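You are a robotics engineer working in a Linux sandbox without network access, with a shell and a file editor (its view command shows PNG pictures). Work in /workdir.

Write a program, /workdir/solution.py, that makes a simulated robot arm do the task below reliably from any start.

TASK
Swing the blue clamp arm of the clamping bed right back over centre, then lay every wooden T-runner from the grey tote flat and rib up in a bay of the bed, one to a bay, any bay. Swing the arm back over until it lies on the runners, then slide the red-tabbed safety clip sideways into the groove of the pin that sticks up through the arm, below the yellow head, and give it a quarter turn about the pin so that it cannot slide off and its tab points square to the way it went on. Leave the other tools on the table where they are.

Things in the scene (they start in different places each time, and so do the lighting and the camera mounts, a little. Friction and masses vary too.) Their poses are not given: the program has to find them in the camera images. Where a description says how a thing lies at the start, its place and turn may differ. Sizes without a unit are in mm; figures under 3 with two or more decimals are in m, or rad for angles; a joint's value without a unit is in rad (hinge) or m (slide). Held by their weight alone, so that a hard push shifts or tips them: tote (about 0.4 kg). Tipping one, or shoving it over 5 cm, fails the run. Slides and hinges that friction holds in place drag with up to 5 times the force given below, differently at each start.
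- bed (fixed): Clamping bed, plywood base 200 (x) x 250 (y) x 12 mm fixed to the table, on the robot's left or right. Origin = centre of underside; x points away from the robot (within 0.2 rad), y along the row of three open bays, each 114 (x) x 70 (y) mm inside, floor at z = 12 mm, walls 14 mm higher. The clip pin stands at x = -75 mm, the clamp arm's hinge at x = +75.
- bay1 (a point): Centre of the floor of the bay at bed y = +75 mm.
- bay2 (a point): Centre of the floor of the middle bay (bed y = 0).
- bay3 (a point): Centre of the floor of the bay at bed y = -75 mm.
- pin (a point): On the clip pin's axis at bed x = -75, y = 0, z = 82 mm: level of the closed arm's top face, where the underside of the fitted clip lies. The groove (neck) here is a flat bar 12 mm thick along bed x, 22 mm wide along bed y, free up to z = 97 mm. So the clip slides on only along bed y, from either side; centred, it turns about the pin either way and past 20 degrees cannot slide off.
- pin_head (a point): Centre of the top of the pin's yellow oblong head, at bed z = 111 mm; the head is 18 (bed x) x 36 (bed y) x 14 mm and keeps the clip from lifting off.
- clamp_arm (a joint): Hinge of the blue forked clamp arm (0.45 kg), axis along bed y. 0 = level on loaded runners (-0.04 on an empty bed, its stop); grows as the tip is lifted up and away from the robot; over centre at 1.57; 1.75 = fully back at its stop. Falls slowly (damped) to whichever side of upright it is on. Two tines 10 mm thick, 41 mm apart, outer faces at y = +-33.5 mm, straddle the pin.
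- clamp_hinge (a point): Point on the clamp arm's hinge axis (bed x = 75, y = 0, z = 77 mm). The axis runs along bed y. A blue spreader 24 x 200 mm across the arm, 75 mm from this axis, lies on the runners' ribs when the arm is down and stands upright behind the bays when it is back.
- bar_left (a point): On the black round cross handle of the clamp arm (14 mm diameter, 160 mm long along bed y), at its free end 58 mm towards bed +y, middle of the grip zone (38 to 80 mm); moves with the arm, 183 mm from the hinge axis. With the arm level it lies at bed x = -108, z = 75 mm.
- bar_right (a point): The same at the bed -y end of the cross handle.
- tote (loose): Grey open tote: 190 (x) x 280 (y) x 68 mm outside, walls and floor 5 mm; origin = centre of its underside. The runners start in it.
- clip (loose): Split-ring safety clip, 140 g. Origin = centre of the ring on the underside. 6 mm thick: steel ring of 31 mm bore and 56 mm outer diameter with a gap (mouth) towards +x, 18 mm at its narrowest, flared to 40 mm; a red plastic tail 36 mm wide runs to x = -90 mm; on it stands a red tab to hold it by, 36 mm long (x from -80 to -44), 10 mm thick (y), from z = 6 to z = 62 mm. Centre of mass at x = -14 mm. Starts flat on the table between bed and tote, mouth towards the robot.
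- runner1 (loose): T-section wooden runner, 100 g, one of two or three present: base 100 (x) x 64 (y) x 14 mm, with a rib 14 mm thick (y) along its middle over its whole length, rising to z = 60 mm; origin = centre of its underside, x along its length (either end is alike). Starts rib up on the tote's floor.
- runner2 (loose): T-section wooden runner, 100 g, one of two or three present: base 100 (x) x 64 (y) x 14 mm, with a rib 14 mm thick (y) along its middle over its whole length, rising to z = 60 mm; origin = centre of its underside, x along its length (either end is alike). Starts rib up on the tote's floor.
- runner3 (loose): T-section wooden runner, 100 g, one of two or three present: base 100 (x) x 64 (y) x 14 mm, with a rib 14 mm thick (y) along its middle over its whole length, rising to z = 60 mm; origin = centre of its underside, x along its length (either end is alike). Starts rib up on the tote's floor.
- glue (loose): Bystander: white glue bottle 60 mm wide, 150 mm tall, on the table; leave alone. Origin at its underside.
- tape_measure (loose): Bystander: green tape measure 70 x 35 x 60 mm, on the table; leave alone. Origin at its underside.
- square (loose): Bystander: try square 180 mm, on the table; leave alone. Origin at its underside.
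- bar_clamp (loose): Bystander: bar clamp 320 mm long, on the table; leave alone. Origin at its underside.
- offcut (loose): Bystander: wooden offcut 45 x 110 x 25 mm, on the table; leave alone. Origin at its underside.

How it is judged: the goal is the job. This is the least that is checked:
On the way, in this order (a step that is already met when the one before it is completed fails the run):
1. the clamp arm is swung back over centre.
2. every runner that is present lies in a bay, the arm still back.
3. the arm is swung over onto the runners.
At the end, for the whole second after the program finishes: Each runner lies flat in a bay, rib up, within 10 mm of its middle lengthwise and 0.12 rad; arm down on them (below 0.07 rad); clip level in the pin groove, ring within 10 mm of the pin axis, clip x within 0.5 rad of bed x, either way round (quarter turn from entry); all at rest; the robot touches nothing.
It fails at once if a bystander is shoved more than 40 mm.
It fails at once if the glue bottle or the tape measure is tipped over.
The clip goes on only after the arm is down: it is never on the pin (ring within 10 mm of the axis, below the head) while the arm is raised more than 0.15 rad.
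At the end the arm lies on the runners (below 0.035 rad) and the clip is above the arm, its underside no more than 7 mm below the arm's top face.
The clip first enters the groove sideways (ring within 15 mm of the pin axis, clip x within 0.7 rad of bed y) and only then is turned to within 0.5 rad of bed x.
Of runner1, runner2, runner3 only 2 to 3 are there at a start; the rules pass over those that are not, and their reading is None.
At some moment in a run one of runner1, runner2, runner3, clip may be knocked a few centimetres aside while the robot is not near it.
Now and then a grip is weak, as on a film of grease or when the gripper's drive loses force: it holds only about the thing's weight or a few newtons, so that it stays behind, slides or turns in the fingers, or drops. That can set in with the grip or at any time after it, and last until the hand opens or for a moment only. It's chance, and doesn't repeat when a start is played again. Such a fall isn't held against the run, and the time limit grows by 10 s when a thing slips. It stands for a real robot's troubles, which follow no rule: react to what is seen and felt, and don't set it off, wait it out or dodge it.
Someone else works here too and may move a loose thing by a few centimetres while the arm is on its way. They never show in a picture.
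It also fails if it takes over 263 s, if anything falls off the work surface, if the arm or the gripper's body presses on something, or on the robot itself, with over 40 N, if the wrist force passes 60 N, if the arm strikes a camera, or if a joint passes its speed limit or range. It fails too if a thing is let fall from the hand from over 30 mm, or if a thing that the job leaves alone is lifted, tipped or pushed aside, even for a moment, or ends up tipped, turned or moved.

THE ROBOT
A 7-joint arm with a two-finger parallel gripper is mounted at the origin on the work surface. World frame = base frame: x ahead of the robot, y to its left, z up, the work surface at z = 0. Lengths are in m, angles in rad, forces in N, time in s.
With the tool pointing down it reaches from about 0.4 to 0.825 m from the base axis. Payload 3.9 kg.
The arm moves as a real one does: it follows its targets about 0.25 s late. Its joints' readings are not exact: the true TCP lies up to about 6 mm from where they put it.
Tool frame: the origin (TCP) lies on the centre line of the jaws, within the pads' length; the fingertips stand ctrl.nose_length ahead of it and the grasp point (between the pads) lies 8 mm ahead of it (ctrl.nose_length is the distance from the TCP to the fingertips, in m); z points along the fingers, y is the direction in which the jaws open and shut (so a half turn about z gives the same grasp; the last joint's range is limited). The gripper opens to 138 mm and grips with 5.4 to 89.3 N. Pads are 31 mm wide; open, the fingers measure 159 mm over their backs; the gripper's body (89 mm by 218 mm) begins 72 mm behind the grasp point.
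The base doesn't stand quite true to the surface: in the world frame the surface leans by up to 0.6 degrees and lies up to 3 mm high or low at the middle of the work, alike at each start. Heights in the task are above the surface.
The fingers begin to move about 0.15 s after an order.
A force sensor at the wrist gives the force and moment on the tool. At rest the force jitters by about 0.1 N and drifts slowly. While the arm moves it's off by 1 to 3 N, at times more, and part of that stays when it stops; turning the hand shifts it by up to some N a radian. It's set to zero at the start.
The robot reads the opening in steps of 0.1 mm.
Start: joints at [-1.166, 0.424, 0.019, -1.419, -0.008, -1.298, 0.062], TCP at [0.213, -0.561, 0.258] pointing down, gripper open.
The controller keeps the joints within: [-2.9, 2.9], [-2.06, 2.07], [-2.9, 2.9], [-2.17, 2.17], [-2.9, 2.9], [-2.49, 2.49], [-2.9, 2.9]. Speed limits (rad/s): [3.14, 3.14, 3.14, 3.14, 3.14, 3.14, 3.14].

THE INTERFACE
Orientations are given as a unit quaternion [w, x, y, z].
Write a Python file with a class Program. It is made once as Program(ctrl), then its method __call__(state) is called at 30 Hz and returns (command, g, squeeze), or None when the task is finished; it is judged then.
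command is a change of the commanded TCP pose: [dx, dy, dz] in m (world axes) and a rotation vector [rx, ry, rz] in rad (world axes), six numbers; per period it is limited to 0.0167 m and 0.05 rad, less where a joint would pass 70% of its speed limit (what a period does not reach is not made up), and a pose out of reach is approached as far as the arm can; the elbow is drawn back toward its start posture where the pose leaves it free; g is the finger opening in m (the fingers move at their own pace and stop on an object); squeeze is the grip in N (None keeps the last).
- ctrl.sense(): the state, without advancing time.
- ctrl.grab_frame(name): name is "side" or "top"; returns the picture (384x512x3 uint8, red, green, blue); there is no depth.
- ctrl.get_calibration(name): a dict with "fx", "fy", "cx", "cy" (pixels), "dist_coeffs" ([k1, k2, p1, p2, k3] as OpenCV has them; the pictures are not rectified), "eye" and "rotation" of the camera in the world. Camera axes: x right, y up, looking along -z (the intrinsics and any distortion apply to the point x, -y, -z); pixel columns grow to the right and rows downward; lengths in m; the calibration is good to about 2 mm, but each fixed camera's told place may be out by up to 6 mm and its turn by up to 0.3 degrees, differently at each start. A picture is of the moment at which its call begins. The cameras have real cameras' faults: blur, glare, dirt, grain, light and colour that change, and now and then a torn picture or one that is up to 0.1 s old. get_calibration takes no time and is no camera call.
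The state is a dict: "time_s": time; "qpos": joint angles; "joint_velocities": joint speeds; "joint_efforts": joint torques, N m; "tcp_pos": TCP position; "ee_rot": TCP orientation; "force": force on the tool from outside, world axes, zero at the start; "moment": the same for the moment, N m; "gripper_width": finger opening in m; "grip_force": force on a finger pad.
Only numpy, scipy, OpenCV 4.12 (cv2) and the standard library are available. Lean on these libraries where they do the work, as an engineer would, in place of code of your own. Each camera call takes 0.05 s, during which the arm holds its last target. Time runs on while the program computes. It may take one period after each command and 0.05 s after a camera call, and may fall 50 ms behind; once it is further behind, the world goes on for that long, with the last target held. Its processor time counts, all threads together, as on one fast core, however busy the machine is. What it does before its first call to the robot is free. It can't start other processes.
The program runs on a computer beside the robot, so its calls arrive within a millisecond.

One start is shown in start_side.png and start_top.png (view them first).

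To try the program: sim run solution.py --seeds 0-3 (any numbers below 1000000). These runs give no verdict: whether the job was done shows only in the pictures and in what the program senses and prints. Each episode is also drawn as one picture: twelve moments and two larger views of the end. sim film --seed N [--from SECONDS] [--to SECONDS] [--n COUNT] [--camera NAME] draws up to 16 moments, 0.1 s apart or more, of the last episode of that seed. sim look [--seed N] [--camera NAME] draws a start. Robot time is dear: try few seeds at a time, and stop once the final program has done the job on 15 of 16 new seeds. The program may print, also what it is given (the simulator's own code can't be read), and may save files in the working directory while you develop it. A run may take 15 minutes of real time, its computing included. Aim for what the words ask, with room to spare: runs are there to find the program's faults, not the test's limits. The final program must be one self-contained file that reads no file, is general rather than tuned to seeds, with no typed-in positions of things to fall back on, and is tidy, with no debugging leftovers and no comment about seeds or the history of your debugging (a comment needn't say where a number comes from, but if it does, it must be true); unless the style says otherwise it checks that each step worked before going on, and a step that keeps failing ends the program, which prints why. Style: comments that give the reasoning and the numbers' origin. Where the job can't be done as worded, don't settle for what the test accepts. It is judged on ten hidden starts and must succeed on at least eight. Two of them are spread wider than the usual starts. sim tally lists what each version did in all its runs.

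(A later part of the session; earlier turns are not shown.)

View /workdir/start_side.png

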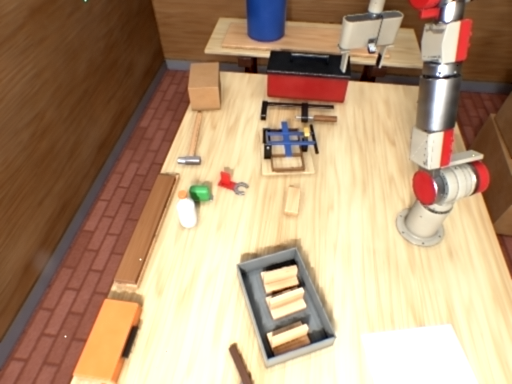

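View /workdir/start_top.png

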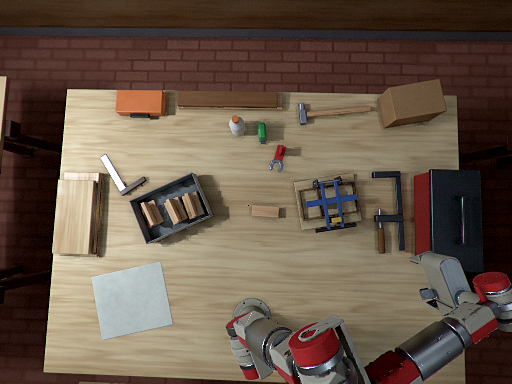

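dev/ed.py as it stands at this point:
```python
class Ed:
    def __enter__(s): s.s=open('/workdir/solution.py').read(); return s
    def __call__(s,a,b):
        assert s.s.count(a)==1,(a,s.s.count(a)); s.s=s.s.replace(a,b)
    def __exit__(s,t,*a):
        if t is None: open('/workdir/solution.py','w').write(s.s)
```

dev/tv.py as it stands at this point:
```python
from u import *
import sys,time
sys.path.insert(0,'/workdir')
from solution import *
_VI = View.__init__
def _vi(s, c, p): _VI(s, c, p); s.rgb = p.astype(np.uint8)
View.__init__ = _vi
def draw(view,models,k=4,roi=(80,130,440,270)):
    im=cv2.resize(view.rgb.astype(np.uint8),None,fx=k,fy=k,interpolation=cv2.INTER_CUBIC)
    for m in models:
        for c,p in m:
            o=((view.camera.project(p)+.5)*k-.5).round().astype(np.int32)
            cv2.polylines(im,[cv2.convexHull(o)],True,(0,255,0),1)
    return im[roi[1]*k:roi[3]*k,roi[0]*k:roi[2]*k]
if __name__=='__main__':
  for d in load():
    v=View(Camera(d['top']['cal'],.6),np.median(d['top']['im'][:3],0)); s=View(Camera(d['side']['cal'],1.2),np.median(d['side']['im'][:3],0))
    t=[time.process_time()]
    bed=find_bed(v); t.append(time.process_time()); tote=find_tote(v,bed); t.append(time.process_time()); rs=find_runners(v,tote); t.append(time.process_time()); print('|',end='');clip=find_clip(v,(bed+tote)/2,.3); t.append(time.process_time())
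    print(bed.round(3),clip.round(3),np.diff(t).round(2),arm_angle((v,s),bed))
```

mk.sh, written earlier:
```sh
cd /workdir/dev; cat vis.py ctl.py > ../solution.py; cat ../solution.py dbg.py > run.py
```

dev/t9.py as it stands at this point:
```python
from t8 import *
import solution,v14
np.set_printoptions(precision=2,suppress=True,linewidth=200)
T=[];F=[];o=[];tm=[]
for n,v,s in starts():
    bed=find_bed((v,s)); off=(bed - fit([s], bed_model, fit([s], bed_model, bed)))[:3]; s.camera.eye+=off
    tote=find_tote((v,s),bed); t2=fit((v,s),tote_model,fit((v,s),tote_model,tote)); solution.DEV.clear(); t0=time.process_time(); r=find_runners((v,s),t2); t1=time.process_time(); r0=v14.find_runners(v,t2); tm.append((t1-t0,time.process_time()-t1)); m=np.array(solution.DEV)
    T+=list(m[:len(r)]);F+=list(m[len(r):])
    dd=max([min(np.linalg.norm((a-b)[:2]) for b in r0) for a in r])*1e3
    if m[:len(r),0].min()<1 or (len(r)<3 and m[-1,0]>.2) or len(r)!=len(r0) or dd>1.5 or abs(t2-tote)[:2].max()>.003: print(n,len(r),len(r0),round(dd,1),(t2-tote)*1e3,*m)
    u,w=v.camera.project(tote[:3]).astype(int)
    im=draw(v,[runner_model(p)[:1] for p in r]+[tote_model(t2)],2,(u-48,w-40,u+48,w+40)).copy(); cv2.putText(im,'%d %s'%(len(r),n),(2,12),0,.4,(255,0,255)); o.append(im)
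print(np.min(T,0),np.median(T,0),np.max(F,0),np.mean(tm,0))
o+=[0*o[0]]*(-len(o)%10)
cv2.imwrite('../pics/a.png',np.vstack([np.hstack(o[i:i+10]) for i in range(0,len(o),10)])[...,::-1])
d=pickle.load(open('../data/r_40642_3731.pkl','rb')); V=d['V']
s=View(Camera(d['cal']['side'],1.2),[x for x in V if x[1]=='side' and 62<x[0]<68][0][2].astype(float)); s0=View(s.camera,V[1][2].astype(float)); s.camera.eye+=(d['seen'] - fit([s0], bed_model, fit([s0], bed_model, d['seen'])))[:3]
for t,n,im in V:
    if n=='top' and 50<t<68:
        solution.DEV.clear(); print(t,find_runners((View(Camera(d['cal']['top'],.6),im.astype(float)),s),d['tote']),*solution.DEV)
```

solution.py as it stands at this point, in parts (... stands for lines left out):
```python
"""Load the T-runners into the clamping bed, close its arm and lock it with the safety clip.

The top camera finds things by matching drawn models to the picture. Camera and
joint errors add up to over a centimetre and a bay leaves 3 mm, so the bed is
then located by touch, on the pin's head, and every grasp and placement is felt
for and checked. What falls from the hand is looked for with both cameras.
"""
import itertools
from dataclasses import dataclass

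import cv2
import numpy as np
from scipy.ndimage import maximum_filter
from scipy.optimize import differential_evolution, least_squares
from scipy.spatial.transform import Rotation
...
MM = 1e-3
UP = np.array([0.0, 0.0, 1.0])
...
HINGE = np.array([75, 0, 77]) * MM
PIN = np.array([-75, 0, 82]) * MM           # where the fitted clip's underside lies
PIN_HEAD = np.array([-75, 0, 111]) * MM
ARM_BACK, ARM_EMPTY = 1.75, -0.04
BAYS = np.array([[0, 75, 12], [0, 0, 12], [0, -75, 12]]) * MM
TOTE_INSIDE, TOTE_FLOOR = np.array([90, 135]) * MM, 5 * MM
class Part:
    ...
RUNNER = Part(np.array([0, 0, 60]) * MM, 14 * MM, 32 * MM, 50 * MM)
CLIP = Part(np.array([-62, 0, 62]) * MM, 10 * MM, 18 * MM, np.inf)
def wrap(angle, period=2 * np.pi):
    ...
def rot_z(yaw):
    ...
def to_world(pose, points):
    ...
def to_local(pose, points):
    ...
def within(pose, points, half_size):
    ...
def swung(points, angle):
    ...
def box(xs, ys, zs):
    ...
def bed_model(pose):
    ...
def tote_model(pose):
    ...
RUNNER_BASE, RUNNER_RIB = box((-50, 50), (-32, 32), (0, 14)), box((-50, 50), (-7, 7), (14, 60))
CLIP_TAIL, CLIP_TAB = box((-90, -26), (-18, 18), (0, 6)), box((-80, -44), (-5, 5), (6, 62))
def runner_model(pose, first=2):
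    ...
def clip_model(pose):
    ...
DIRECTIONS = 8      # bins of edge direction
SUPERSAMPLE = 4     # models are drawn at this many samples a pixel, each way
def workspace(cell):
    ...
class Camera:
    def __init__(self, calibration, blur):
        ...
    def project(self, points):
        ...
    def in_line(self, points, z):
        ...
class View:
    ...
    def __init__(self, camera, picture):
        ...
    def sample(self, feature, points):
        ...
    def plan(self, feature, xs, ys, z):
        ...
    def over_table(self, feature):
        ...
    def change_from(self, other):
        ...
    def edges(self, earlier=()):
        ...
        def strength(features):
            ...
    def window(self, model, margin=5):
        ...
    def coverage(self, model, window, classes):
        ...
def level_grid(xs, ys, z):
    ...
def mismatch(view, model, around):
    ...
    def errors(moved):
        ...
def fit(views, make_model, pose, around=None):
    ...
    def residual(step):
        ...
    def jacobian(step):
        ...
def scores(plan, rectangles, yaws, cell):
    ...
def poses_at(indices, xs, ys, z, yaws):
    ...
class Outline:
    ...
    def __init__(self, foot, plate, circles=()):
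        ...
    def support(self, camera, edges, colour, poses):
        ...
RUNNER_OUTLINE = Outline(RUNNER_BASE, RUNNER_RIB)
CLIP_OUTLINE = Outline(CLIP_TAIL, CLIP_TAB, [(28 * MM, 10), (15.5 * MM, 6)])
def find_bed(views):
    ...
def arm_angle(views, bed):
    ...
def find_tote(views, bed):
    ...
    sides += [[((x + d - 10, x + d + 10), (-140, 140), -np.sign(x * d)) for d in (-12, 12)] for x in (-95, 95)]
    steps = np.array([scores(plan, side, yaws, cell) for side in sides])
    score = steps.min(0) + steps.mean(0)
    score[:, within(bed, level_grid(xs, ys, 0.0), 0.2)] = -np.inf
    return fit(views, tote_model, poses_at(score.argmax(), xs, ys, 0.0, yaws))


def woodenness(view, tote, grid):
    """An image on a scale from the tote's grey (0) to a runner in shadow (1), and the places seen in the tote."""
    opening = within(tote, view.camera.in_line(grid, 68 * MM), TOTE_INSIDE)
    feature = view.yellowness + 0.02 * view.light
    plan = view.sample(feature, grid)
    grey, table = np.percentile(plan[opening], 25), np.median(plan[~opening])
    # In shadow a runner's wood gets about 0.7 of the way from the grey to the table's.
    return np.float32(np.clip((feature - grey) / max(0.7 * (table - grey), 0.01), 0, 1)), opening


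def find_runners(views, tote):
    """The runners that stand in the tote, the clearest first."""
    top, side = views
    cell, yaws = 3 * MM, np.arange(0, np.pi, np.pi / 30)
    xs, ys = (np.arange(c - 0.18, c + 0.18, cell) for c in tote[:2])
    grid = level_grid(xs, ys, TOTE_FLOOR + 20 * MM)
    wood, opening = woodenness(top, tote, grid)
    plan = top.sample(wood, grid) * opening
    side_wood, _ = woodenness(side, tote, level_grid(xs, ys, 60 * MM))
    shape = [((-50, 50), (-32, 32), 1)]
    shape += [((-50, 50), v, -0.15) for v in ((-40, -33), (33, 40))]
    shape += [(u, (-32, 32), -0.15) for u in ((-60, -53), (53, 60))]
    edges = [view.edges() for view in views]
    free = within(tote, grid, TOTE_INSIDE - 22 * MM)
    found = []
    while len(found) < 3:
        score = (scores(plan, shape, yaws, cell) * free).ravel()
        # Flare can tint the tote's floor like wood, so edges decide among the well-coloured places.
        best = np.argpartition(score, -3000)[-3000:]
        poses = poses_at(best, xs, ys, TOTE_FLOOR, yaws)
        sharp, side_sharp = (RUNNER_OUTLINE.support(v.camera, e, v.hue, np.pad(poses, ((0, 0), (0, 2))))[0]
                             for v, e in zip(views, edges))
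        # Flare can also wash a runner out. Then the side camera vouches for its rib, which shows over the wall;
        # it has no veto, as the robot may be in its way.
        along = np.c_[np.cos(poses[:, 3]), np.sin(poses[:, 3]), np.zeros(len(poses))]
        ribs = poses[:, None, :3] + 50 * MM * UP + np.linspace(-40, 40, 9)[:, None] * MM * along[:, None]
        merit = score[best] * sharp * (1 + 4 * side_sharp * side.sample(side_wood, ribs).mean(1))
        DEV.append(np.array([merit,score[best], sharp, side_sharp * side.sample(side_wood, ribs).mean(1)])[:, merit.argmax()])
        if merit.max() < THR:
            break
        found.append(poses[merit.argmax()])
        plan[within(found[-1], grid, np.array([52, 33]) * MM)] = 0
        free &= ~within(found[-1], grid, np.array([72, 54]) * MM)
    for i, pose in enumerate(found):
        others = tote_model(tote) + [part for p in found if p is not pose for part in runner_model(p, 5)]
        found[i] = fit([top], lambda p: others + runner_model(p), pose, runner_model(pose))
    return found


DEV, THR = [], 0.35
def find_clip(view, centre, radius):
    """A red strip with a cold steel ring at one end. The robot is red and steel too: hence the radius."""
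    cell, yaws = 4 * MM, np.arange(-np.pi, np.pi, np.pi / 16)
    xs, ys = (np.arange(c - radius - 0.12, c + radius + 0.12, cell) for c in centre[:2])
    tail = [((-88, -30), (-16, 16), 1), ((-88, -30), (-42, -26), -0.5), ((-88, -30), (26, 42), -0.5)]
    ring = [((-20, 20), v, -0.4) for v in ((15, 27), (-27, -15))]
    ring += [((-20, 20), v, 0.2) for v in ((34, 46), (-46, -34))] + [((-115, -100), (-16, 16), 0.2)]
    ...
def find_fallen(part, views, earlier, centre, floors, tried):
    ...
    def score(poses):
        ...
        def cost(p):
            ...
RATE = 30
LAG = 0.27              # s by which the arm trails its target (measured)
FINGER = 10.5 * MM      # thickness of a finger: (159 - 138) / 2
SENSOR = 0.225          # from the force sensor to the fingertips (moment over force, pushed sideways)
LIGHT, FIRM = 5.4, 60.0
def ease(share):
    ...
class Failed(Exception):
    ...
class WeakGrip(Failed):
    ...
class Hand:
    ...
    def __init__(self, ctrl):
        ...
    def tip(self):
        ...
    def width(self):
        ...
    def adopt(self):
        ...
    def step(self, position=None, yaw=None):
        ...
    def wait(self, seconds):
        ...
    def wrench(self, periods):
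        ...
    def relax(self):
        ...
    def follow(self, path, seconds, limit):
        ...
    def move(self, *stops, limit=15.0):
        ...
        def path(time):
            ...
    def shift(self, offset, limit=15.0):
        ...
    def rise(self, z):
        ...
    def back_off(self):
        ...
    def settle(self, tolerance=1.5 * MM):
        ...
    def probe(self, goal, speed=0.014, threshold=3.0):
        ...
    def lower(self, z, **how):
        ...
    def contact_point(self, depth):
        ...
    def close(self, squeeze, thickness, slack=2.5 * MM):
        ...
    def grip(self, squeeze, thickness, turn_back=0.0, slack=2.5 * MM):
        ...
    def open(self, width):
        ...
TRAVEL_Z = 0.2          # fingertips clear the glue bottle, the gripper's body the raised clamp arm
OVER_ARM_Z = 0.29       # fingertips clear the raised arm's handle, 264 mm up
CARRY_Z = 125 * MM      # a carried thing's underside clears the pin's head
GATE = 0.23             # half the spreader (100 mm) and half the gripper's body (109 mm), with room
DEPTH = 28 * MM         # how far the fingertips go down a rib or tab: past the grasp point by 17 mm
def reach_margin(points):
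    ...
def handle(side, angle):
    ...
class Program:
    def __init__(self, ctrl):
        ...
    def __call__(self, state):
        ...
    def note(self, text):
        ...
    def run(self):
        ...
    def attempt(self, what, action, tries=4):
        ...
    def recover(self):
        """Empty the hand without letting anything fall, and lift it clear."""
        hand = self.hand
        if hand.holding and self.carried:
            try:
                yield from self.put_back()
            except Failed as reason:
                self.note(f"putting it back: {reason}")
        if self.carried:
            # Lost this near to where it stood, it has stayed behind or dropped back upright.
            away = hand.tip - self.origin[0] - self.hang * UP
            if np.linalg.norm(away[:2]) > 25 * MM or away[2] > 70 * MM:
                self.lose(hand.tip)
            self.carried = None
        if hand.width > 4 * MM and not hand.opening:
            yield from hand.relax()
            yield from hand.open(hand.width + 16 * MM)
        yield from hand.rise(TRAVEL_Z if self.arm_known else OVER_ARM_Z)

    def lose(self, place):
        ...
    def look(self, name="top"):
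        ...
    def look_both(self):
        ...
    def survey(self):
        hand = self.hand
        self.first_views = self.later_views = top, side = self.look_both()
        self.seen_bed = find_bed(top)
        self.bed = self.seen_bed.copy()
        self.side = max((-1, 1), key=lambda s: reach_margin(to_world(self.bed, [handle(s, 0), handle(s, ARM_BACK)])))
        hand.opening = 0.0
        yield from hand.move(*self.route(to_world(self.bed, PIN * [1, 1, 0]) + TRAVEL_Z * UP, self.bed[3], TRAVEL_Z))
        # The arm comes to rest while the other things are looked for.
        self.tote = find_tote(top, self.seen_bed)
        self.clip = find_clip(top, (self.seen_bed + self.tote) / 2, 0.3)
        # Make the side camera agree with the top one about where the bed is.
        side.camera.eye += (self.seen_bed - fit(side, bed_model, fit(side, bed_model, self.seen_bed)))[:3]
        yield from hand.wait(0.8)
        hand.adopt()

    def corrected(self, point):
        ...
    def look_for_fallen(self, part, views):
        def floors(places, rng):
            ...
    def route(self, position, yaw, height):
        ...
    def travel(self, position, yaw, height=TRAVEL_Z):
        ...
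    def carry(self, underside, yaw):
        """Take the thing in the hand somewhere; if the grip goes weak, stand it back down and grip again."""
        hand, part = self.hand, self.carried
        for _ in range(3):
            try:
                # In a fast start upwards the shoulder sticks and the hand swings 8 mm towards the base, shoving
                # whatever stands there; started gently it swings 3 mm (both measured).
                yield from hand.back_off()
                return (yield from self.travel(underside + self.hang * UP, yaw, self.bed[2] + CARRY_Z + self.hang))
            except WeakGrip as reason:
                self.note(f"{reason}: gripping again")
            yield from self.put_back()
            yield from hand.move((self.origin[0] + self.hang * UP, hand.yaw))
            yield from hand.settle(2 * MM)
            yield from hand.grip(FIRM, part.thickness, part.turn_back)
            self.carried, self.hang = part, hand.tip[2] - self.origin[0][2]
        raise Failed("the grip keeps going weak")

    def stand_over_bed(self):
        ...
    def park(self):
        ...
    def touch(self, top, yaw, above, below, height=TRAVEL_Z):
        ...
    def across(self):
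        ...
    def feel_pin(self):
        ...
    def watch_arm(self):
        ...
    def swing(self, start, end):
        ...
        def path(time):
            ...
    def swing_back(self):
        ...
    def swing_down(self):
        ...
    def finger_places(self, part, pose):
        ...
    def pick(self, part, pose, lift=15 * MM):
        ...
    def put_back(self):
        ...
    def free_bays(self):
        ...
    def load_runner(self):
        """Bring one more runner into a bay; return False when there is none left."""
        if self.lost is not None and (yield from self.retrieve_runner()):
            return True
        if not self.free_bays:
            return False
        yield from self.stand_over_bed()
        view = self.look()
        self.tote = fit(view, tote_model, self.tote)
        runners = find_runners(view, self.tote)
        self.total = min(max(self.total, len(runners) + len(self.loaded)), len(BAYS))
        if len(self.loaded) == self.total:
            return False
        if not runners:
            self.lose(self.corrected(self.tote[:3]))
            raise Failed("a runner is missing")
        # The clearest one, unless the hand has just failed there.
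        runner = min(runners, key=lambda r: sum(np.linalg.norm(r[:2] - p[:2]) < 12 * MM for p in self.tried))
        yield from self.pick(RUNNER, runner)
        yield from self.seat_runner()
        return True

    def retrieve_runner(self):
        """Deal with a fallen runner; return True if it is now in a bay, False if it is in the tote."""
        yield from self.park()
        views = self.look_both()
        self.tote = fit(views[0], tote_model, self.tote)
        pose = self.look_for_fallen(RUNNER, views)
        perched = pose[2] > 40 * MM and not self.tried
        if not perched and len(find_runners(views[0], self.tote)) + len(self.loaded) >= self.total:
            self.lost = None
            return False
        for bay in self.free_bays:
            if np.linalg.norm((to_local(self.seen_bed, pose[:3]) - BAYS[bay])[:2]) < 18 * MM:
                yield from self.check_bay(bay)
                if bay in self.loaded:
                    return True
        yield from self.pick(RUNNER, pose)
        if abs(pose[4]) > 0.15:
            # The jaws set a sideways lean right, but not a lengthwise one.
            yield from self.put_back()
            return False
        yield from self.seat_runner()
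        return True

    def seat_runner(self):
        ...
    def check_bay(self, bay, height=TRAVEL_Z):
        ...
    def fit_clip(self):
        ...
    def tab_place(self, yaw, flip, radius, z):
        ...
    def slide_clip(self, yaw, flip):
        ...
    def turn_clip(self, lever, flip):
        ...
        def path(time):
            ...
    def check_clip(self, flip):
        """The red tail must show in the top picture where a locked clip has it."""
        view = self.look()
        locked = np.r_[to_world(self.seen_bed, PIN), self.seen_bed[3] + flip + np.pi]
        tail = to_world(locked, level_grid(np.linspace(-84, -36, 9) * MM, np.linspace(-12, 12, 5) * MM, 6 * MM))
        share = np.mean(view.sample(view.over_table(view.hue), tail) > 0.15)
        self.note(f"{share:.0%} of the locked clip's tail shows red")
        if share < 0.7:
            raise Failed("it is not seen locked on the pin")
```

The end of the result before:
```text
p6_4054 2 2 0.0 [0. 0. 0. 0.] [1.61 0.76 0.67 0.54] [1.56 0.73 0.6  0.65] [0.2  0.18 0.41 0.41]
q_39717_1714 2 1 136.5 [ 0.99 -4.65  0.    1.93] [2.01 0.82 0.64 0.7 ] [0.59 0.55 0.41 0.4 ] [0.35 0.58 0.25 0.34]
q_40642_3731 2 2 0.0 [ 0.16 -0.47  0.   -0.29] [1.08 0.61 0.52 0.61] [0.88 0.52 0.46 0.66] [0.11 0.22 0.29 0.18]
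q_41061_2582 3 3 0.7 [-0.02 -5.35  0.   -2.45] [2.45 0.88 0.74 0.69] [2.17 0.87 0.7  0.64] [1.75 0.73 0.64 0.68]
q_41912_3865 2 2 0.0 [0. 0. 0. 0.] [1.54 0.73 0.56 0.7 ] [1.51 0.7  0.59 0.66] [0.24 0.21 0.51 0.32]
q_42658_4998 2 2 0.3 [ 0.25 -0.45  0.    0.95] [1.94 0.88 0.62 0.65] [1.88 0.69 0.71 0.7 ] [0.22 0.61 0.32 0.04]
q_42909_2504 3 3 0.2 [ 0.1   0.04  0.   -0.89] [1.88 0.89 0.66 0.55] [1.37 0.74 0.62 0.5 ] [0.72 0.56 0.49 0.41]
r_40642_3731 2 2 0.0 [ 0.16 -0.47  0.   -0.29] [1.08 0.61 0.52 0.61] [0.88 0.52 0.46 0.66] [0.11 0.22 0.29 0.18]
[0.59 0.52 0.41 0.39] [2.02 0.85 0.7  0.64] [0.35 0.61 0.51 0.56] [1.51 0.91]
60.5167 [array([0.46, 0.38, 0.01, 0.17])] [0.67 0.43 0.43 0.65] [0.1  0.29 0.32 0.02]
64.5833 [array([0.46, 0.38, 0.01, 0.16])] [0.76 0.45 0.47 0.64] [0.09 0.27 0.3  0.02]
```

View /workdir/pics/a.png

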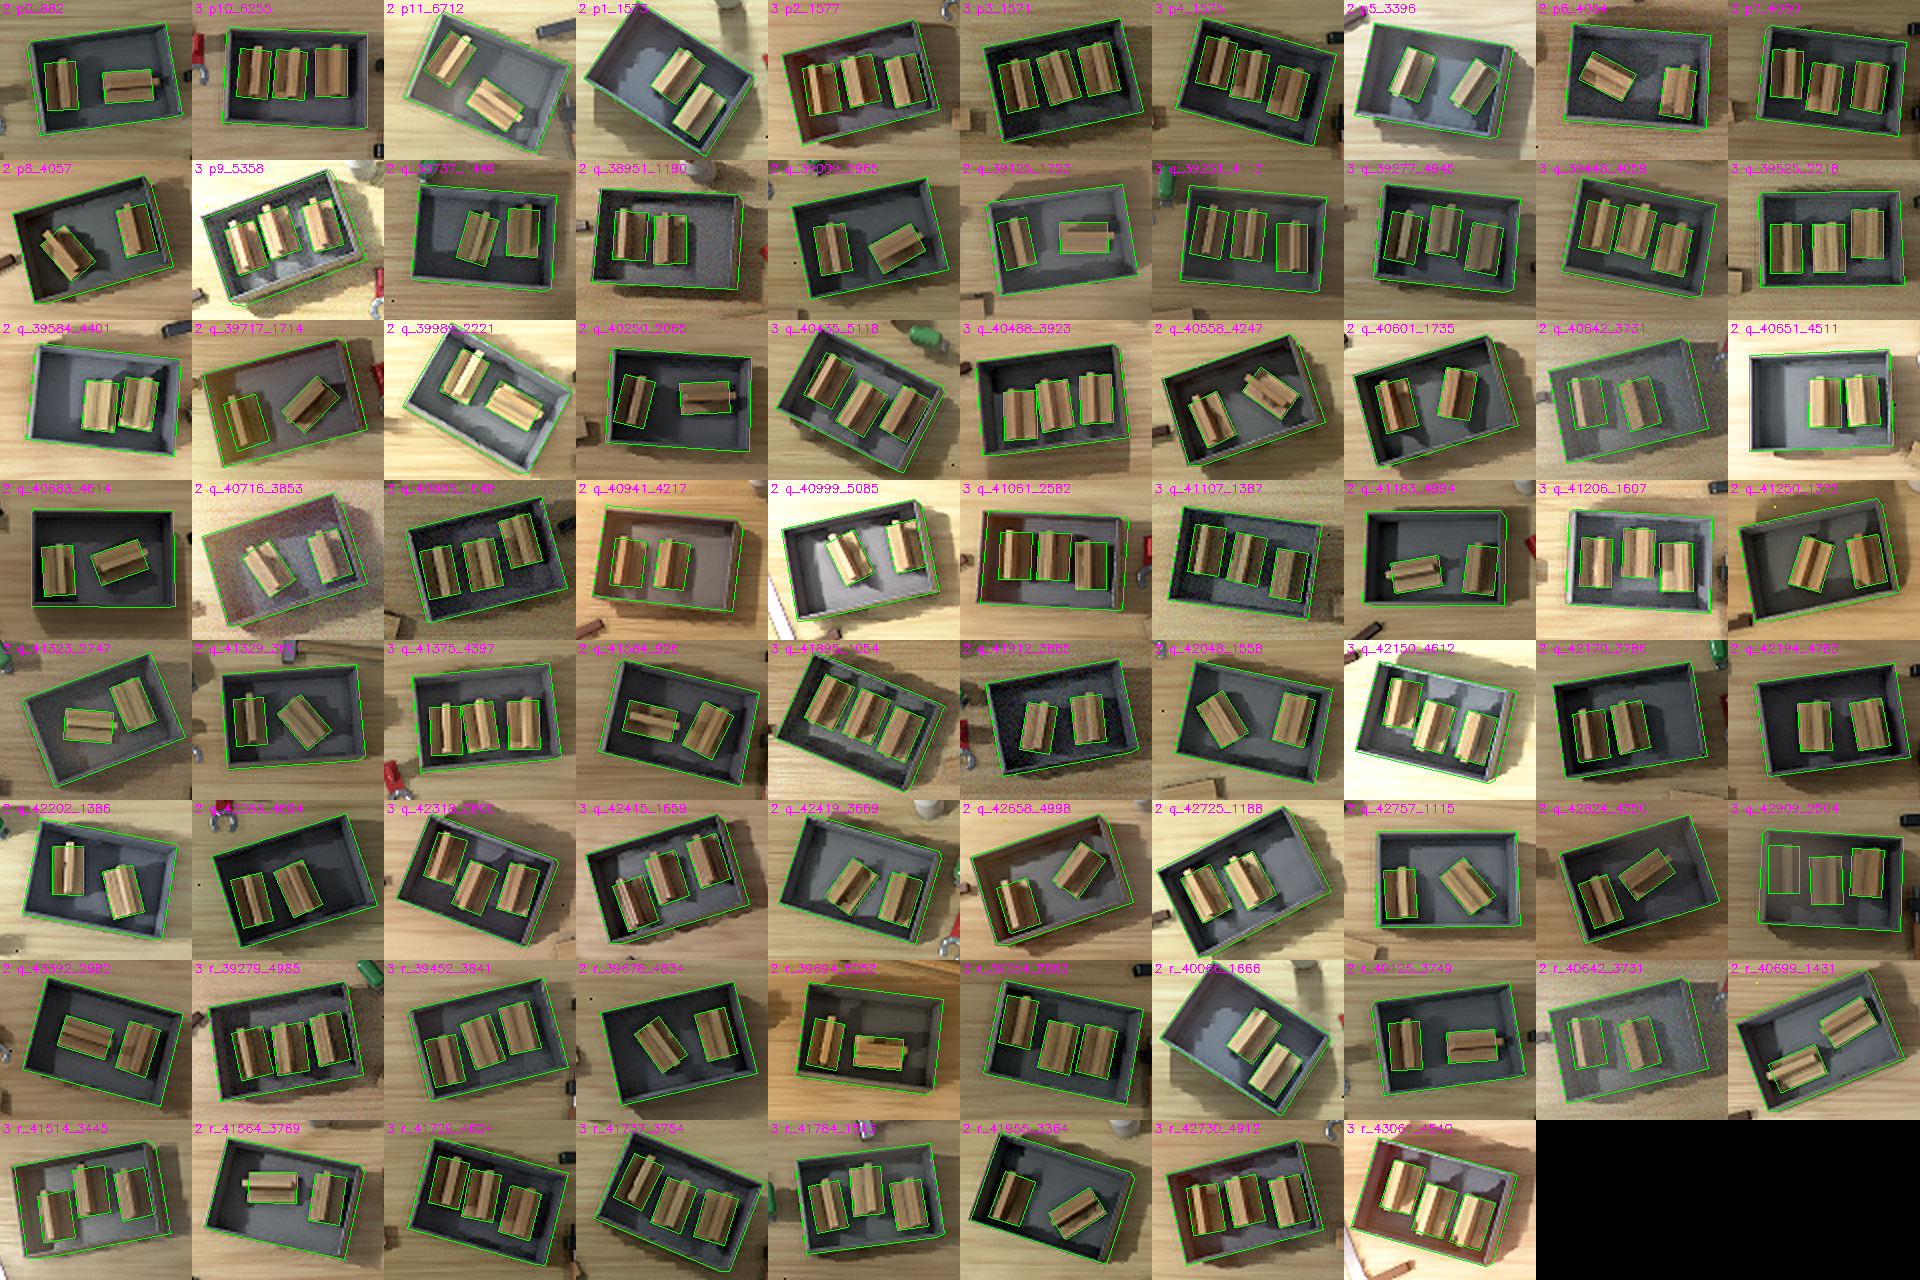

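```bash
cd /workdir/dev && python - <<'E'
from ed import Ed
src=open('../solution.py').read()
c=src.index('def woodenness'); d=src.index('        if merit.max() < THR')
with Ed() as rep:
    rep(src[c:d],'''def wood_in_tote(view, tote, grid):
    """What is seen through the tote's opening, on a scale from its grey (0) to a runner in shadow (1)."""
    opening = within(tote, view.camera.in_line(grid, 68 * MM), TOTE_INSIDE)
    plan = view.sample(view.yellowness + 0.02 * view.light, grid)
    grey, table = np.percentile(plan[opening], 25), np.median(plan[~opening])
    # In shadow a runner's wood gets about 0.7 of the way from the grey to the table's.
    return np.float32(opening * np.clip((plan - grey) / max(0.7 * (table - grey), 0.01), 0, 1))


def find_runners(views, tote):
    """The runners that stand in the tote, the clearest first."""
    top, side = views
    cell, yaws = 3 * MM, np.arange(0, np.pi, np.pi / 30)
    xs, ys = (np.arange(c - 0.18, c + 0.18, cell) for c in tote[:2])
    grid = level_grid(xs, ys, TOTE_FLOOR + 20 * MM)
    plan = wood_in_tote(top, tote, grid)
    shape = [((-50, 50), (-32, 32), 1)]
    shape += [((-50, 50), v, -0.15) for v in ((-40, -33), (33, 40))]
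    shape += [(u, (-32, 32), -0.15) for u in ((-60, -53), (53, 60))]
    # Flare can wash a runner out or tint the floor like wood. The side camera, which sees the ribs over the
    # tote's wall, can then vouch for a place; it has no veto, as the robot may be in its way.
    ribs = scores(wood_in_tote(side, tote, level_grid(xs, ys, 55 * MM)), [((-45, 45), (-5, 5), 1)], yaws, cell).ravel()
    edges = [view.edges() for view in views]
    free = within(tote, grid, TOTE_INSIDE - 22 * MM)
    found = []
    while len(found) < 3:
        score = (scores(plan, shape, yaws, cell) * free).ravel()
        # Edges decide among the well-coloured places.
        best = np.argpartition(score * (1 + ribs), -3000)[-3000:]
        poses = poses_at(best, xs, ys, TOTE_FLOOR, yaws)
        sharp, side_sharp = (RUNNER_OUTLINE.support(v.camera, e, v.hue, np.pad(poses, ((0, 0), (0, 2))))[0]
                             for v, e in zip(views, edges))
        merit = score[best] * sharp * (1 + 4 * ribs[best] * side_sharp)
        DEV.append(np.array([merit,score[best], sharp, side_sharp * ribs[best]])[:, merit.argmax()])
''')
E
sed -i "s/        solution.DEV.clear(); print(t,/        solution.DEV.clear(); print(t,/" t9.py; python t9.py; python - <<'E'
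import cv2
im=cv2.imread('/workdir/pics/a.png'); cv2.imwrite('/workdir/pics/b.png',cv2.resize(np:=im[320:480,0:576],None,fx=2,fy=2))
E
```

View /workdir/pics/b.png

```text
q_39717_1714 2 1 136.9 [ 0.99 -4.65  0.    1.93] [2.11 0.86 0.64 0.7 ] [0.96 0.47 0.59 0.61] [0.2  0.61 0.3  0.02]
q_40642_3731 2 2 0.0 [ 0.16 -0.47  0.   -0.29] [1.2  0.67 0.52 0.61] [1.   0.59 0.46 0.66] [0.1  0.21 0.29 0.17]
q_41061_2582 3 3 0.7 [-0.02 -5.35  0.   -2.45] [2.51 0.9  0.74 0.69] [2.23 0.9  0.7  0.64] [1.75 0.73 0.64 0.68]
q_41912_3865 2 2 0.0 [0. 0. 0. 0.] [1.67 0.79 0.56 0.7 ] [1.6  0.74 0.59 0.66] [0.21 0.18 0.51 0.32]
q_42658_4998 2 2 0.3 [ 0.25 -0.45  0.    0.95] [1.99 0.9  0.62 0.65] [1.91 0.71 0.71 0.7 ] [0.22 0.61 0.32 0.03]
q_42909_2504 3 3 0.2 [ 0.1   0.04  0.   -0.89] [1.91 0.91 0.66 0.55] [1.39 0.75 0.62 0.5 ] [0.72 0.56 0.49 0.41]
r_40642_3731 2 2 0.0 [ 0.16 -0.47  0.   -0.29] [1.2  0.67 0.52 0.61] [1.   0.59 0.46 0.66] [0.1  0.21 0.29 0.17]
[0.72 0.47 0.44 0.39] [2.08 0.88 0.7  0.64] [0.22 0.61 0.51 0.56] [1.8  0.98]
60.5167 [array([0.46, 0.38, 0.01, 0.17])] [0.77 0.49 0.43 0.65] [0.09 0.26 0.32 0.01]
64.5833 [array([0.46, 0.38, 0.01, 0.16])] [0.87 0.52 0.47 0.64] [0.08 0.25 0.3  0.01]
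```

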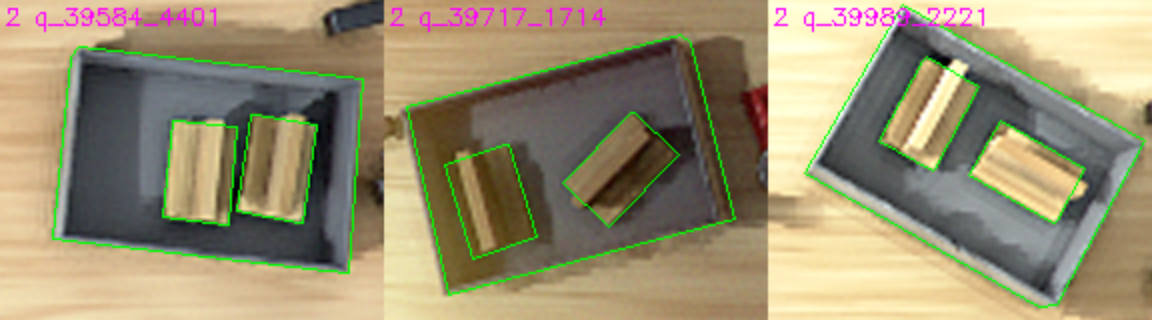

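```bash
cd /workdir/dev && python - <<'E'
from ed import Ed
with Ed() as rep:
    rep('''        DEV.append(np.array([merit,score[best], sharp, side_sharp * ribs[best]])[:, merit.argmax()])
        if merit.max() < THR:''','''        # Measured: runners score 0.7 or more (typically 0.6 by the top camera alone), anything else 0.22 or less.
        if merit.max() < 0.36:''')
    rep('''DEV, THR = [], 0.35
''','')
    rep('''The top camera finds things by matching drawn models to the picture. Camera and
joint errors add up to over a centimetre and a bay leaves 3 mm, so the bed is
then located by touch, on the pin's head, and every grasp and placement is felt
for and checked. What falls from the hand is looked for with both cameras.''','''Things are found in the pictures and placed by matching drawn models to them. Camera
and joint errors add up to over a centimetre and a bay leaves 3 mm, so the bed is
then located by touch, on the pin's head, and every grasp and placement is felt
for and checked. What falls from the hand is looked for and picked up again.''')
    rep('''        self.first_views = self.later_views = top, side = self.look_both()
        self.seen_bed = find_bed(top)
''','''        self.first_views = self.later_views = views = top, side = self.look_both()
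        self.seen_bed = find_bed(views)
''')
    rep('''        self.tote = find_tote(top, self.seen_bed)
        self.clip = find_clip(top, (self.seen_bed + self.tote) / 2, 0.3)
        # Make the side camera agree with the top one about where the bed is.
        side.camera.eye += (self.seen_bed - fit(side, bed_model, fit(side, bed_model, self.seen_bed)))[:3]
        yield from hand.wait(0.8)
        hand.adopt()
''','''        # First the side camera is made to agree with the top one about where the bed is.
        side.camera.eye += (self.seen_bed - fit([side], bed_model, fit([side], bed_model, self.seen_bed)))[:3]
        self.tote = find_tote(views, self.seen_bed)
        self.clip = find_clip(top, (self.seen_bed + self.tote) / 2, 0.3)
        self.look_in_tote(views)
        self.note(f"{self.total} runners to load")
        yield from hand.wait(0.8)
        hand.adopt()

    def look_in_tote(self, views):
        """The runners in the tote, which may itself have been moved."""
        self.tote = fit(views, tote_model, self.tote)
        runners = find_runners(views, self.tote)
        self.total = min(max(self.total, len(runners) + len(self.loaded)), len(BAYS))
        return runners
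''')
    rep('''        if self.lost is not None and (yield from self.retrieve_runner()):
            return True
        if not self.free_bays:
            return False
        yield from self.stand_over_bed()
        view = self.look()
        self.tote = fit(view, tote_model, self.tote)
        runners = find_runners(view, self.tote)
        self.total = min(max(self.total, len(runners) + len(self.loaded)), len(BAYS))
''','''        if not self.free_bays:
            return False
        if self.lost is None:
            yield from self.stand_over_bed()
        elif (yield from self.retrieve_runner()):
            return True
        runners = self.look_in_tote(self.look_both())
''')
    rep('''return True if it is now in a bay, False if it is in the tote."""''','''return True if it is now in a bay, False (parked) if it is in the tote."""''')
    rep('''        self.tote = fit(views[0], tote_model, self.tote)
        pose = self.look_for_fallen(RUNNER, views)
        perched = pose[2] > 40 * MM and not self.tried
        if not perched and len(find_runners(views[0], self.tote)) + len(self.loaded) >= self.total:
''','''        all_there = len(self.look_in_tote(views)) + len(self.loaded) >= self.total
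        pose = self.look_for_fallen(RUNNER, views)
        perched = pose[2] > 40 * MM and not self.tried
        if all_there and not perched:
''')
    rep('''            yield from self.put_back()
            return False
''','''            yield from self.put_back()
            yield from self.park()
            return False
''')
E
grep -n "^def find_clip" -B4 ../solution.py; grep -n "comes to rest" -A2 ../solution.py; awk 'length>120{print FNR}' ../solution.py; grep -E "39717_1714|39525_2218|42909_2504" ../data/qmap.txt; cat mk.sh
```

```text
408-        found[i] = fit([top], lambda p: others + runner_model(p), pose, runner_model(pose))
409-    return found
410-
411-
412:def find_clip(view, centre, radius):
775:        # The arm comes to rest while the other things are looked for.
776-        # First the side camera is made to agree with the top one about where the bed is.
777-        side.camera.eye += (self.seen_bed - fit([side], bed_model, fit([side], bed_model, self.seen_bed)))[:3]
204: 39525_2218
222: 39717_1714
225: 42909_2504
cd /workdir/dev; cat ../solution.py dbg.py > run.py
```

```bash
cd /workdir/dev && python - <<'E'
from ed import Ed
with Ed() as rep:
    rep('''        # The arm comes to rest while the other things are looked for.
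        # First the side camera is made to agree with the top one about where the bed is.
''','''        # The arm comes to rest while the side camera is made to agree with the top one about the bed's place,
        # and the other things are looked for.
''')
E
sh mk.sh; cd ..; sim run dev/run.py --seeds 115,204,222,225 2>&1 | tail -100; sim tally | tail -2
```

```text
seed 115: ran (155.09 s, 4.49 s of it while the program computed)
  peaks (forces smoothed over 0.04 s; joint_speed as a share of its limit): {'wrist_N': 19.61, 'joint_speed': 0.46}; upsets: ['runner2 knocked at 32.0 s']
  printed:
    tag 40642_3731
       2.7 s  2 runners to load
      19.5 s  bed at [ 0.602 -0.169 -0.005  0.128], [-0.9  1.1 -4.7] mm from where it was seen
      30.4 s  arm back
      58.5 s  bay 3: rib -0.8 mm
      70.7 s  the grip went weak: gripping again
      86.0 s  bay 2: rib +0.0 mm
     106.1 s  arm down, at -0.002 rad
     119.2 s  the grip went weak: gripping again
     135.5 s  clip on the tine -0.8 mm
     141.8 s  ring against the neck, 65.0 mm from the grip
     153.2 s  100% of the locked clip's tail shows red
     153.2 s  done
seed 204: ran (169.21 s, 5.88 s of it while the program computed)
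  peaks (forces smoothed over 0.04 s; joint_speed as a share of its limit): {'wrist_N': 16.78, 'joint_speed': 0.44}; upsets: ['runner1 knocked at 22.3 s']
  printed:
    tag 39525_2218
       4.3 s  3 runners to load
      21.6 s  bed at [ 0.533  0.189 -0.001 -0.11 ], [-6.8 -0.1 -1.4] mm from where it was seen
      32.5 s  arm back
      58.9 s  bay 1: rib +0.3 mm
      83.7 s  bay 2: rib -0.2 mm
     110.1 s  bay 3: rib -0.7 mm
     127.8 s  arm down, at -0.003 rad
     148.2 s  clip on the tine -1.5 mm
     154.4 s  ring against the neck, 65.0 mm from the grip
     167.4 s  80% of the locked clip's tail shows red
     167.4 s  done
seed 222: ran (161.49 s, 5.49 s of it while the program computed)
  peaks (forces smoothed over 0.04 s; joint_speed as a share of its limit): {'wrist_N': 19.9, 'joint_speed': 0.65}; upsets: ['runner2 knocked at 31.2 s', 'clip was moved 31 mm at 40.0 s']
  printed:
    tag 39717_1714
       2.3 s  2 runners to load
      20.7 s  bed at [ 0.455 -0.336 -0.006  0.149], [-3.2  2.  -6.3] mm from where it was seen
      32.6 s  arm back
      64.1 s  bay 3: rib -0.8 mm
      95.0 s  bay 2: rib +0.1 mm
     117.9 s  arm down, at -0.007 rad
     140.7 s  clip on the tine -0.7 mm
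     146.8 s  ring against the neck, 65.5 mm from the grip
     159.6 s  100% of the locked clip's tail shows red
     159.6 s  done
seed 225: ran (169.27 s, 5.73 s of it while the program computed)
  peaks (forces smoothed over 0.04 s; joint_speed as a share of its limit): {'wrist_N': 15.26, 'joint_speed': 0.45}; upsets: ['clip was moved 20 mm at 3.3 s', 'clip knocked at 9.4 s']
  printed:
    tag 42909_2504
       4.5 s  3 runners to load
      21.6 s  bed at [ 0.591  0.208 -0.001 -0.111], [-5.  -6.7 -1.2] mm from where it was seen
      32.5 s  arm back
      60.4 s  bay 1: rib +0.2 mm
      86.8 s  bay 2: rib -0.3 mm
     111.6 s  bay 3: rib -0.8 mm
     129.0 s  arm down, at -0.006 rad
     147.8 s  clip on the tine -2.1 mm
     154.2 s  ring against the neck, 64.0 mm from the grip
     167.4 s  100% of the locked clip's tail shows red
     167.4 s  done
seed 115 drawn, picture: /workdir/pics/film_112_115.png
seed 204 drawn, picture: /workdir/pics/film_112_204.png
seed 222 drawn, picture: /workdir/pics/film_112_222.png
seed 225 drawn, picture: /workdir/pics/film_112_225.png
4 run
version 17, dev/run.py: 4 runs, on seeds 115,204,222,225; peak wrist force 20 N, highest fall 0 mm, largest shift of a thing to be left alone 1 mm
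The program as it stands hasn't run.
```

```bash
cd /workdir/dev && cat > t11.py <<'E'
from tv import *
import pickle,glob,os
np.set_printoptions(precision=2,suppress=True,linewidth=200)
o=[]
for f in sorted(glob.glob('../data/r_*.pkl'),key=os.path.getmtime)[::-1]:
    d=pickle.load(open(f,'rb')); V=d['V']; ct,cs=Camera(d['cal']['top'],.6),Camera(d['cal']['side'],1.2)
    if V[1][1]!='side': continue
    s0=View(cs,V[1][2].astype(float)); cs.eye+=(d['seen'] - fit([s0], bed_model, fit([s0], bed_model, d['seen'])))[:3]
    v,s=View(ct,V[-2][2].astype(float)),View(cs,V[-1][2].astype(float))
    out=[]
    for yaw in (np.pi,np.pi/2,-np.pi/2,np.pi+.5,np.pi-.5):
        locked=np.r_[to_world(d['seen'],PIN),d['seen'][3]+yaw]
        tail = to_world(locked, level_grid(np.linspace(-84, -36, 9) * MM, np.linspace(-12, 12, 5) * MM, 6 * MM))
        out.append([np.mean(x.sample(x.over_table(x.hue), tail) > 0.15) for x in (v,s)])
    print(f[8:],*np.array(out))
    if len(o)<4:
        row=[];tote=find_tote((View(ct,V[0][2].astype(float)),s0),d['seen'])
        for k in (2,6,10):
            if V[k][1]!='top' or V[k+1][1]!='side': row.append(0*row[0]); continue
            vs=View(ct,V[k][2].astype(float)),View(cs,V[k+1][2].astype(float)); t2=fit(vs,tote_model,tote); print('   ',V[k][0],(t2-tote)*1e3); tote=t2
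            u,w=cs.project(tote[:3]).astype(int); w=min(w,384-60); row.append(draw(vs[1],[tote_model(tote)],2,(u-80,w-60,u+80,w+60)))
        for x in (v,s):
            u,w=x.camera.project(d['seen'][:3]+.05*UP).astype(int); row.append(draw(x,[],3,(u-40,w-40,u+40,w+40)))
        o.append(np.hstack(row))
cv2.imwrite('../pics/a.png',np.vstack(o)[...,::-1])
E
python t11.py
```

View /workdir/pics/a.png

```text
r_39525_2218.pkl [0.8 1. ] [0.09 0.16] [0.   0.24] [0.16 0.44] [0.18 0.84]
    34.9333 [ 1.19 -0.98  0.   -9.74]
    60.8417 [-0.8   0.28  0.    9.26]
    86.0667 [-0.02 -0.04  0.    0.96]
r_42909_2504.pkl [1. 1.] [0.22 0.36] [0.18 0.44] [0.22 0.42] [0.29 0.89]
    34.975 [ 0.15 -0.75  0.   -2.7 ]
    62.4417 [-0.32  0.03  0.    2.46]
    88.5667 [0. 0. 0. 0.]
r_40642_3731.pkl [1. 1.] [0.18 0.  ] [0.09 0.22] [0.24 0.69] [0.18 0.98]
    33.75 [ 0.16 -0.41  0.   -0.24]
    60.3833 [ 0.11 -0.3   0.    0.03]
    87.7833 [0. 0. 0. 0.]
r_39717_1714.pkl [1. 1.] [0.04 0.44] [0.   0.07] [0.24 0.84] [0.33 1.  ]
    35.75 [ 1.04 -4.48  0.    4.24]
    67.0833 [-0.78  2.82  0.   -1.87]
    97.725 [0.01 0.   0.   0.15]
r_39452_3841.pkl [1. 1.] [0.11 0.  ] [0.13 0.  ] [0.24 0.44] [0.29 0.69]
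r_39754_2863.pkl [1. 1.] [0.38 0.  ] [0.02 0.  ] [0.27 0.42] [0.27 0.71]
r_40699_1431.pkl [1. 1.] [0.13 0.  ] [0.04 0.22] [0.24 0.71] [0.2 1. ]
r_39678_4834.pkl [1. 1.] [0.36 0.  ] [0.31 0.18] [0.38 0.44] [0.33 0.6 ]
r_43061_4540.pkl [0.13 0.  ] [0. 0.] [0.   0.47] [0. 0.] [0.27 0.  ]
r_41784_1513.pkl [0.22 0.  ] [0.   0.67] [0.   0.09] [0.07 0.  ] [0.02 0.  ]
r_41564_3769.pkl [1. 1.] [0.18 0.  ] [0.13 0.04] [0.29 0.64] [0.18 1.  ]
r_39694_5052.pkl [1. 1.] [0.18 0.  ] [0.07 0.  ] [0.4  0.44] [0.33 0.62]
r_41514_3445.pkl [0. 0.] [0.11 0.2 ] [0.07 0.33] [0. 0.] [0. 0.]
r_39279_4985.pkl [1. 1.] [0.38 0.  ] [0.07 0.  ] [0.29 0.62] [0.2  0.98]
r_41737_3754.pkl [1. 1.] [0.2 0. ] [0.22 0.04] [0.27 0.44] [0.31 0.87]
r_41955_3364.pkl [1. 1.] [0.4 0. ] [0.18 0.13] [0.31 0.58] [0.31 0.98]
r_41729_4604.pkl [1. 1.] [0.2  0.36] [0.   0.16] [0.47 0.44] [0.47 0.87]
r_40066_1666.pkl [1. 1.] [0.13 0.  ] [0.13 0.  ] [0.27 0.6 ] [0.2 1. ]
r_42730_4912.pkl [1. 1.] [0.04 0.  ] [0.13 0.09] [0.29 0.71] [0.18 1.  ]
r_40125_3749.pkl [1. 1.] [0.   0.18] [0.   0.22] [0.29 0.42] [0.22 0.69]
```

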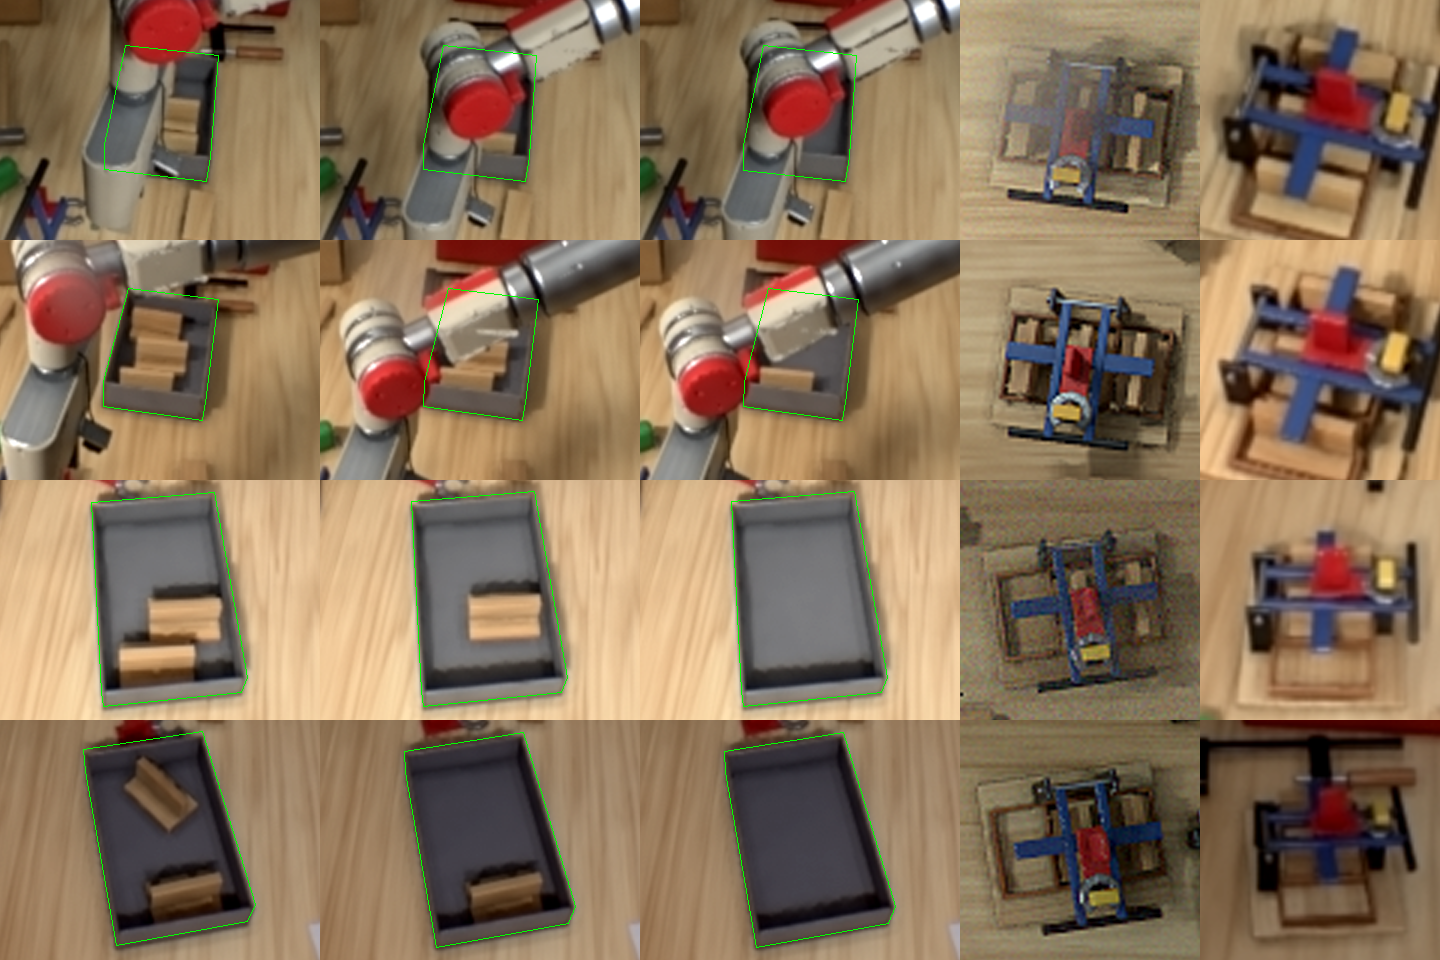

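```bash
cd /workdir/dev && python - <<'E'
from ed import Ed
with Ed() as rep:
    rep('''        runners = find_runners(views, self.tote)
        self.total = min(max(self.total, len(runners) + len(self.loaded)), len(BAYS))
        return runners
''','''        return find_runners(views, self.tote)
''')
    rep('''        self.look_in_tote(views)
        self.note''','''        self.total = max(self.total, len(self.look_in_tote(views)))
        self.note''')
    rep('''        runners = self.look_in_tote(self.look_both())
''','''        runners = self.look_in_tote(self.look_both())
        if bool(runners) != (len(self.loaded) < self.total):
            # Over the bed the robot can be in the side camera's way: get a clear view before doubting the count.
            yield from self.park()
            runners = self.look_in_tote(self.look_both())
            self.total = min(max(self.total, len(runners) + len(self.loaded)), len(BAYS))
''')
    rep('''        """The red tail must show in the top picture where a locked clip has it."""
        view = self.look()
''','''        """The red tail must show in the pictures where a locked clip has it."""
''')
    rep('''        share = np.mean(view.sample(view.over_table(view.hue), tail) > 0.15)
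''','''        share = np.mean([v.sample(v.over_table(v.hue), tail) > 0.15 for v in self.look_both()])
''')
    rep('''        if share < 0.7:
''','''        # Measured: 0.9 or more on the clip, 0.67 or less half a radian to either side of it.
        if share < 0.75:
''')
E
cd ..; awk 'length>120{print FNR}' solution.py; python -m pyflakes solution.py 2>/dev/null; md5sum solution.py; sim run solution.py --seeds 116-119 2>&1 | tail -100; sim tally | tail -1
```

```text
f9830edf87eded9289ceb327ca7dda13  solution.py
seed 116: ran (177.5 s, 5.98 s of it while the program computed)
  peaks (forces smoothed over 0.04 s; joint_speed as a share of its limit): {'wrist_N': 22.64, 'joint_speed': 0.5}; upsets: ['runner3 knocked at 60.2 s']
  printed:
       4.8 s  3 runners to load
      21.4 s  bed at [ 0.497  0.309 -0.001  0.181], [  0.5 -12.   -0.8] mm from where it was seen
      32.4 s  arm back
      59.1 s  bay 1: rib +0.5 mm
      74.2 s  the grip went weak: gripping again
      93.8 s  bay 2: rib +0.1 mm
     118.7 s  bay 3: rib -0.4 mm
     136.3 s  arm down, at -0.003 rad
     156.3 s  clip on the tine -1.7 mm
     162.6 s  ring against the neck, 63.7 mm from the grip
     175.9 s  96% of the locked clip's tail shows red
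     175.9 s  done
seed 117: ran (142.47 s, 5.45 s of it while the program computed)
  peaks (forces smoothed over 0.04 s; joint_speed as a share of its limit): {'wrist_N': 18.04, 'joint_speed': 0.46}; upsets: ['clip was moved 29 mm at 2.9 s', 'runner1 knocked at 47.4 s']
  printed:
       4.3 s  2 runners to load
      21.0 s  bed at [ 0.567  0.134 -0.002 -0.058], [-0.9 -7.7 -1.8] mm from where it was seen
      32.0 s  arm back
      58.6 s  bay 1: rib +0.3 mm
      84.3 s  bay 2: rib -0.2 mm
     103.6 s  arm down, at -0.002 rad
     122.3 s  clip on the tine -2.0 mm
     128.8 s  ring against the neck, 62.2 mm from the grip
     140.9 s  100% of the locked clip's tail shows red
     140.9 s  done
seed 118: ran (179.05 s, 6.0 s of it while the program computed)
  peaks (forces smoothed over 0.04 s; joint_speed as a share of its limit): {'wrist_N': 18.17, 'joint_speed': 0.52}; upsets: ['runner2 knocked at 22.0 s', 'clip was moved 15 mm at 43.4 s']
  printed:
       2.4 s  3 runners to load
      21.1 s  bed at [ 0.438 -0.322 -0.006 -0.116], [-1.9 -1.  -5.9] mm from where it was seen
      33.0 s  arm back
      61.6 s  bay 3: rib -1.0 mm
      92.4 s  bay 2: rib -0.1 mm
     120.1 s  bay 1: rib +0.7 mm
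     138.9 s  arm down, at -0.007 rad
     159.0 s  clip on the tine -0.8 mm
     165.1 s  ring against the neck, 67.8 mm from the grip
     177.4 s  100% of the locked clip's tail shows red
     177.4 s  done
seed 119: ran (162.66 s, 6.47 s of it while the program computed)
  peaks (forces smoothed over 0.04 s; joint_speed as a share of its limit): {'wrist_N': 16.16, 'joint_speed': 0.62}; upsets: ['runner2 knocked at 36.5 s', 'clip was moved 27 mm at 37.8 s']
  printed:
       4.8 s  2 runners to load
      21.4 s  bed at [ 0.469  0.329 -0.    -0.14 ], [ -0.1 -11.4  -0.5] mm from where it was seen
      32.4 s  arm back
      42.9 s  trying to load a runner: it is not where it was seen
      58.5 s  the grip went weak: gripping again
      74.1 s  bay 1: rib +0.3 mm
     100.6 s  bay 2: rib -0.1 mm
     120.2 s  arm down, at -0.003 rad
     141.8 s  clip on the tine -1.3 mm
     148.1 s  ring against the neck, 61.9 mm from the grip
     161.1 s  100% of the locked clip's tail shows red
     161.1 s  done
seed 116 drawn, picture: /workdir/pics/film_116_116.png
seed 117 drawn, picture: /workdir/pics/film_116_117.png
seed 118 drawn, picture: /workdir/pics/film_116_118.png
seed 119 drawn, picture: /workdir/pics/film_116_119.png
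4 run
version 18, solution.py as it stands: 4 runs, on seeds 116-119; peak wrist force 23 N, highest fall 0 mm, largest shift of a thing to be left alone 0 mm
```

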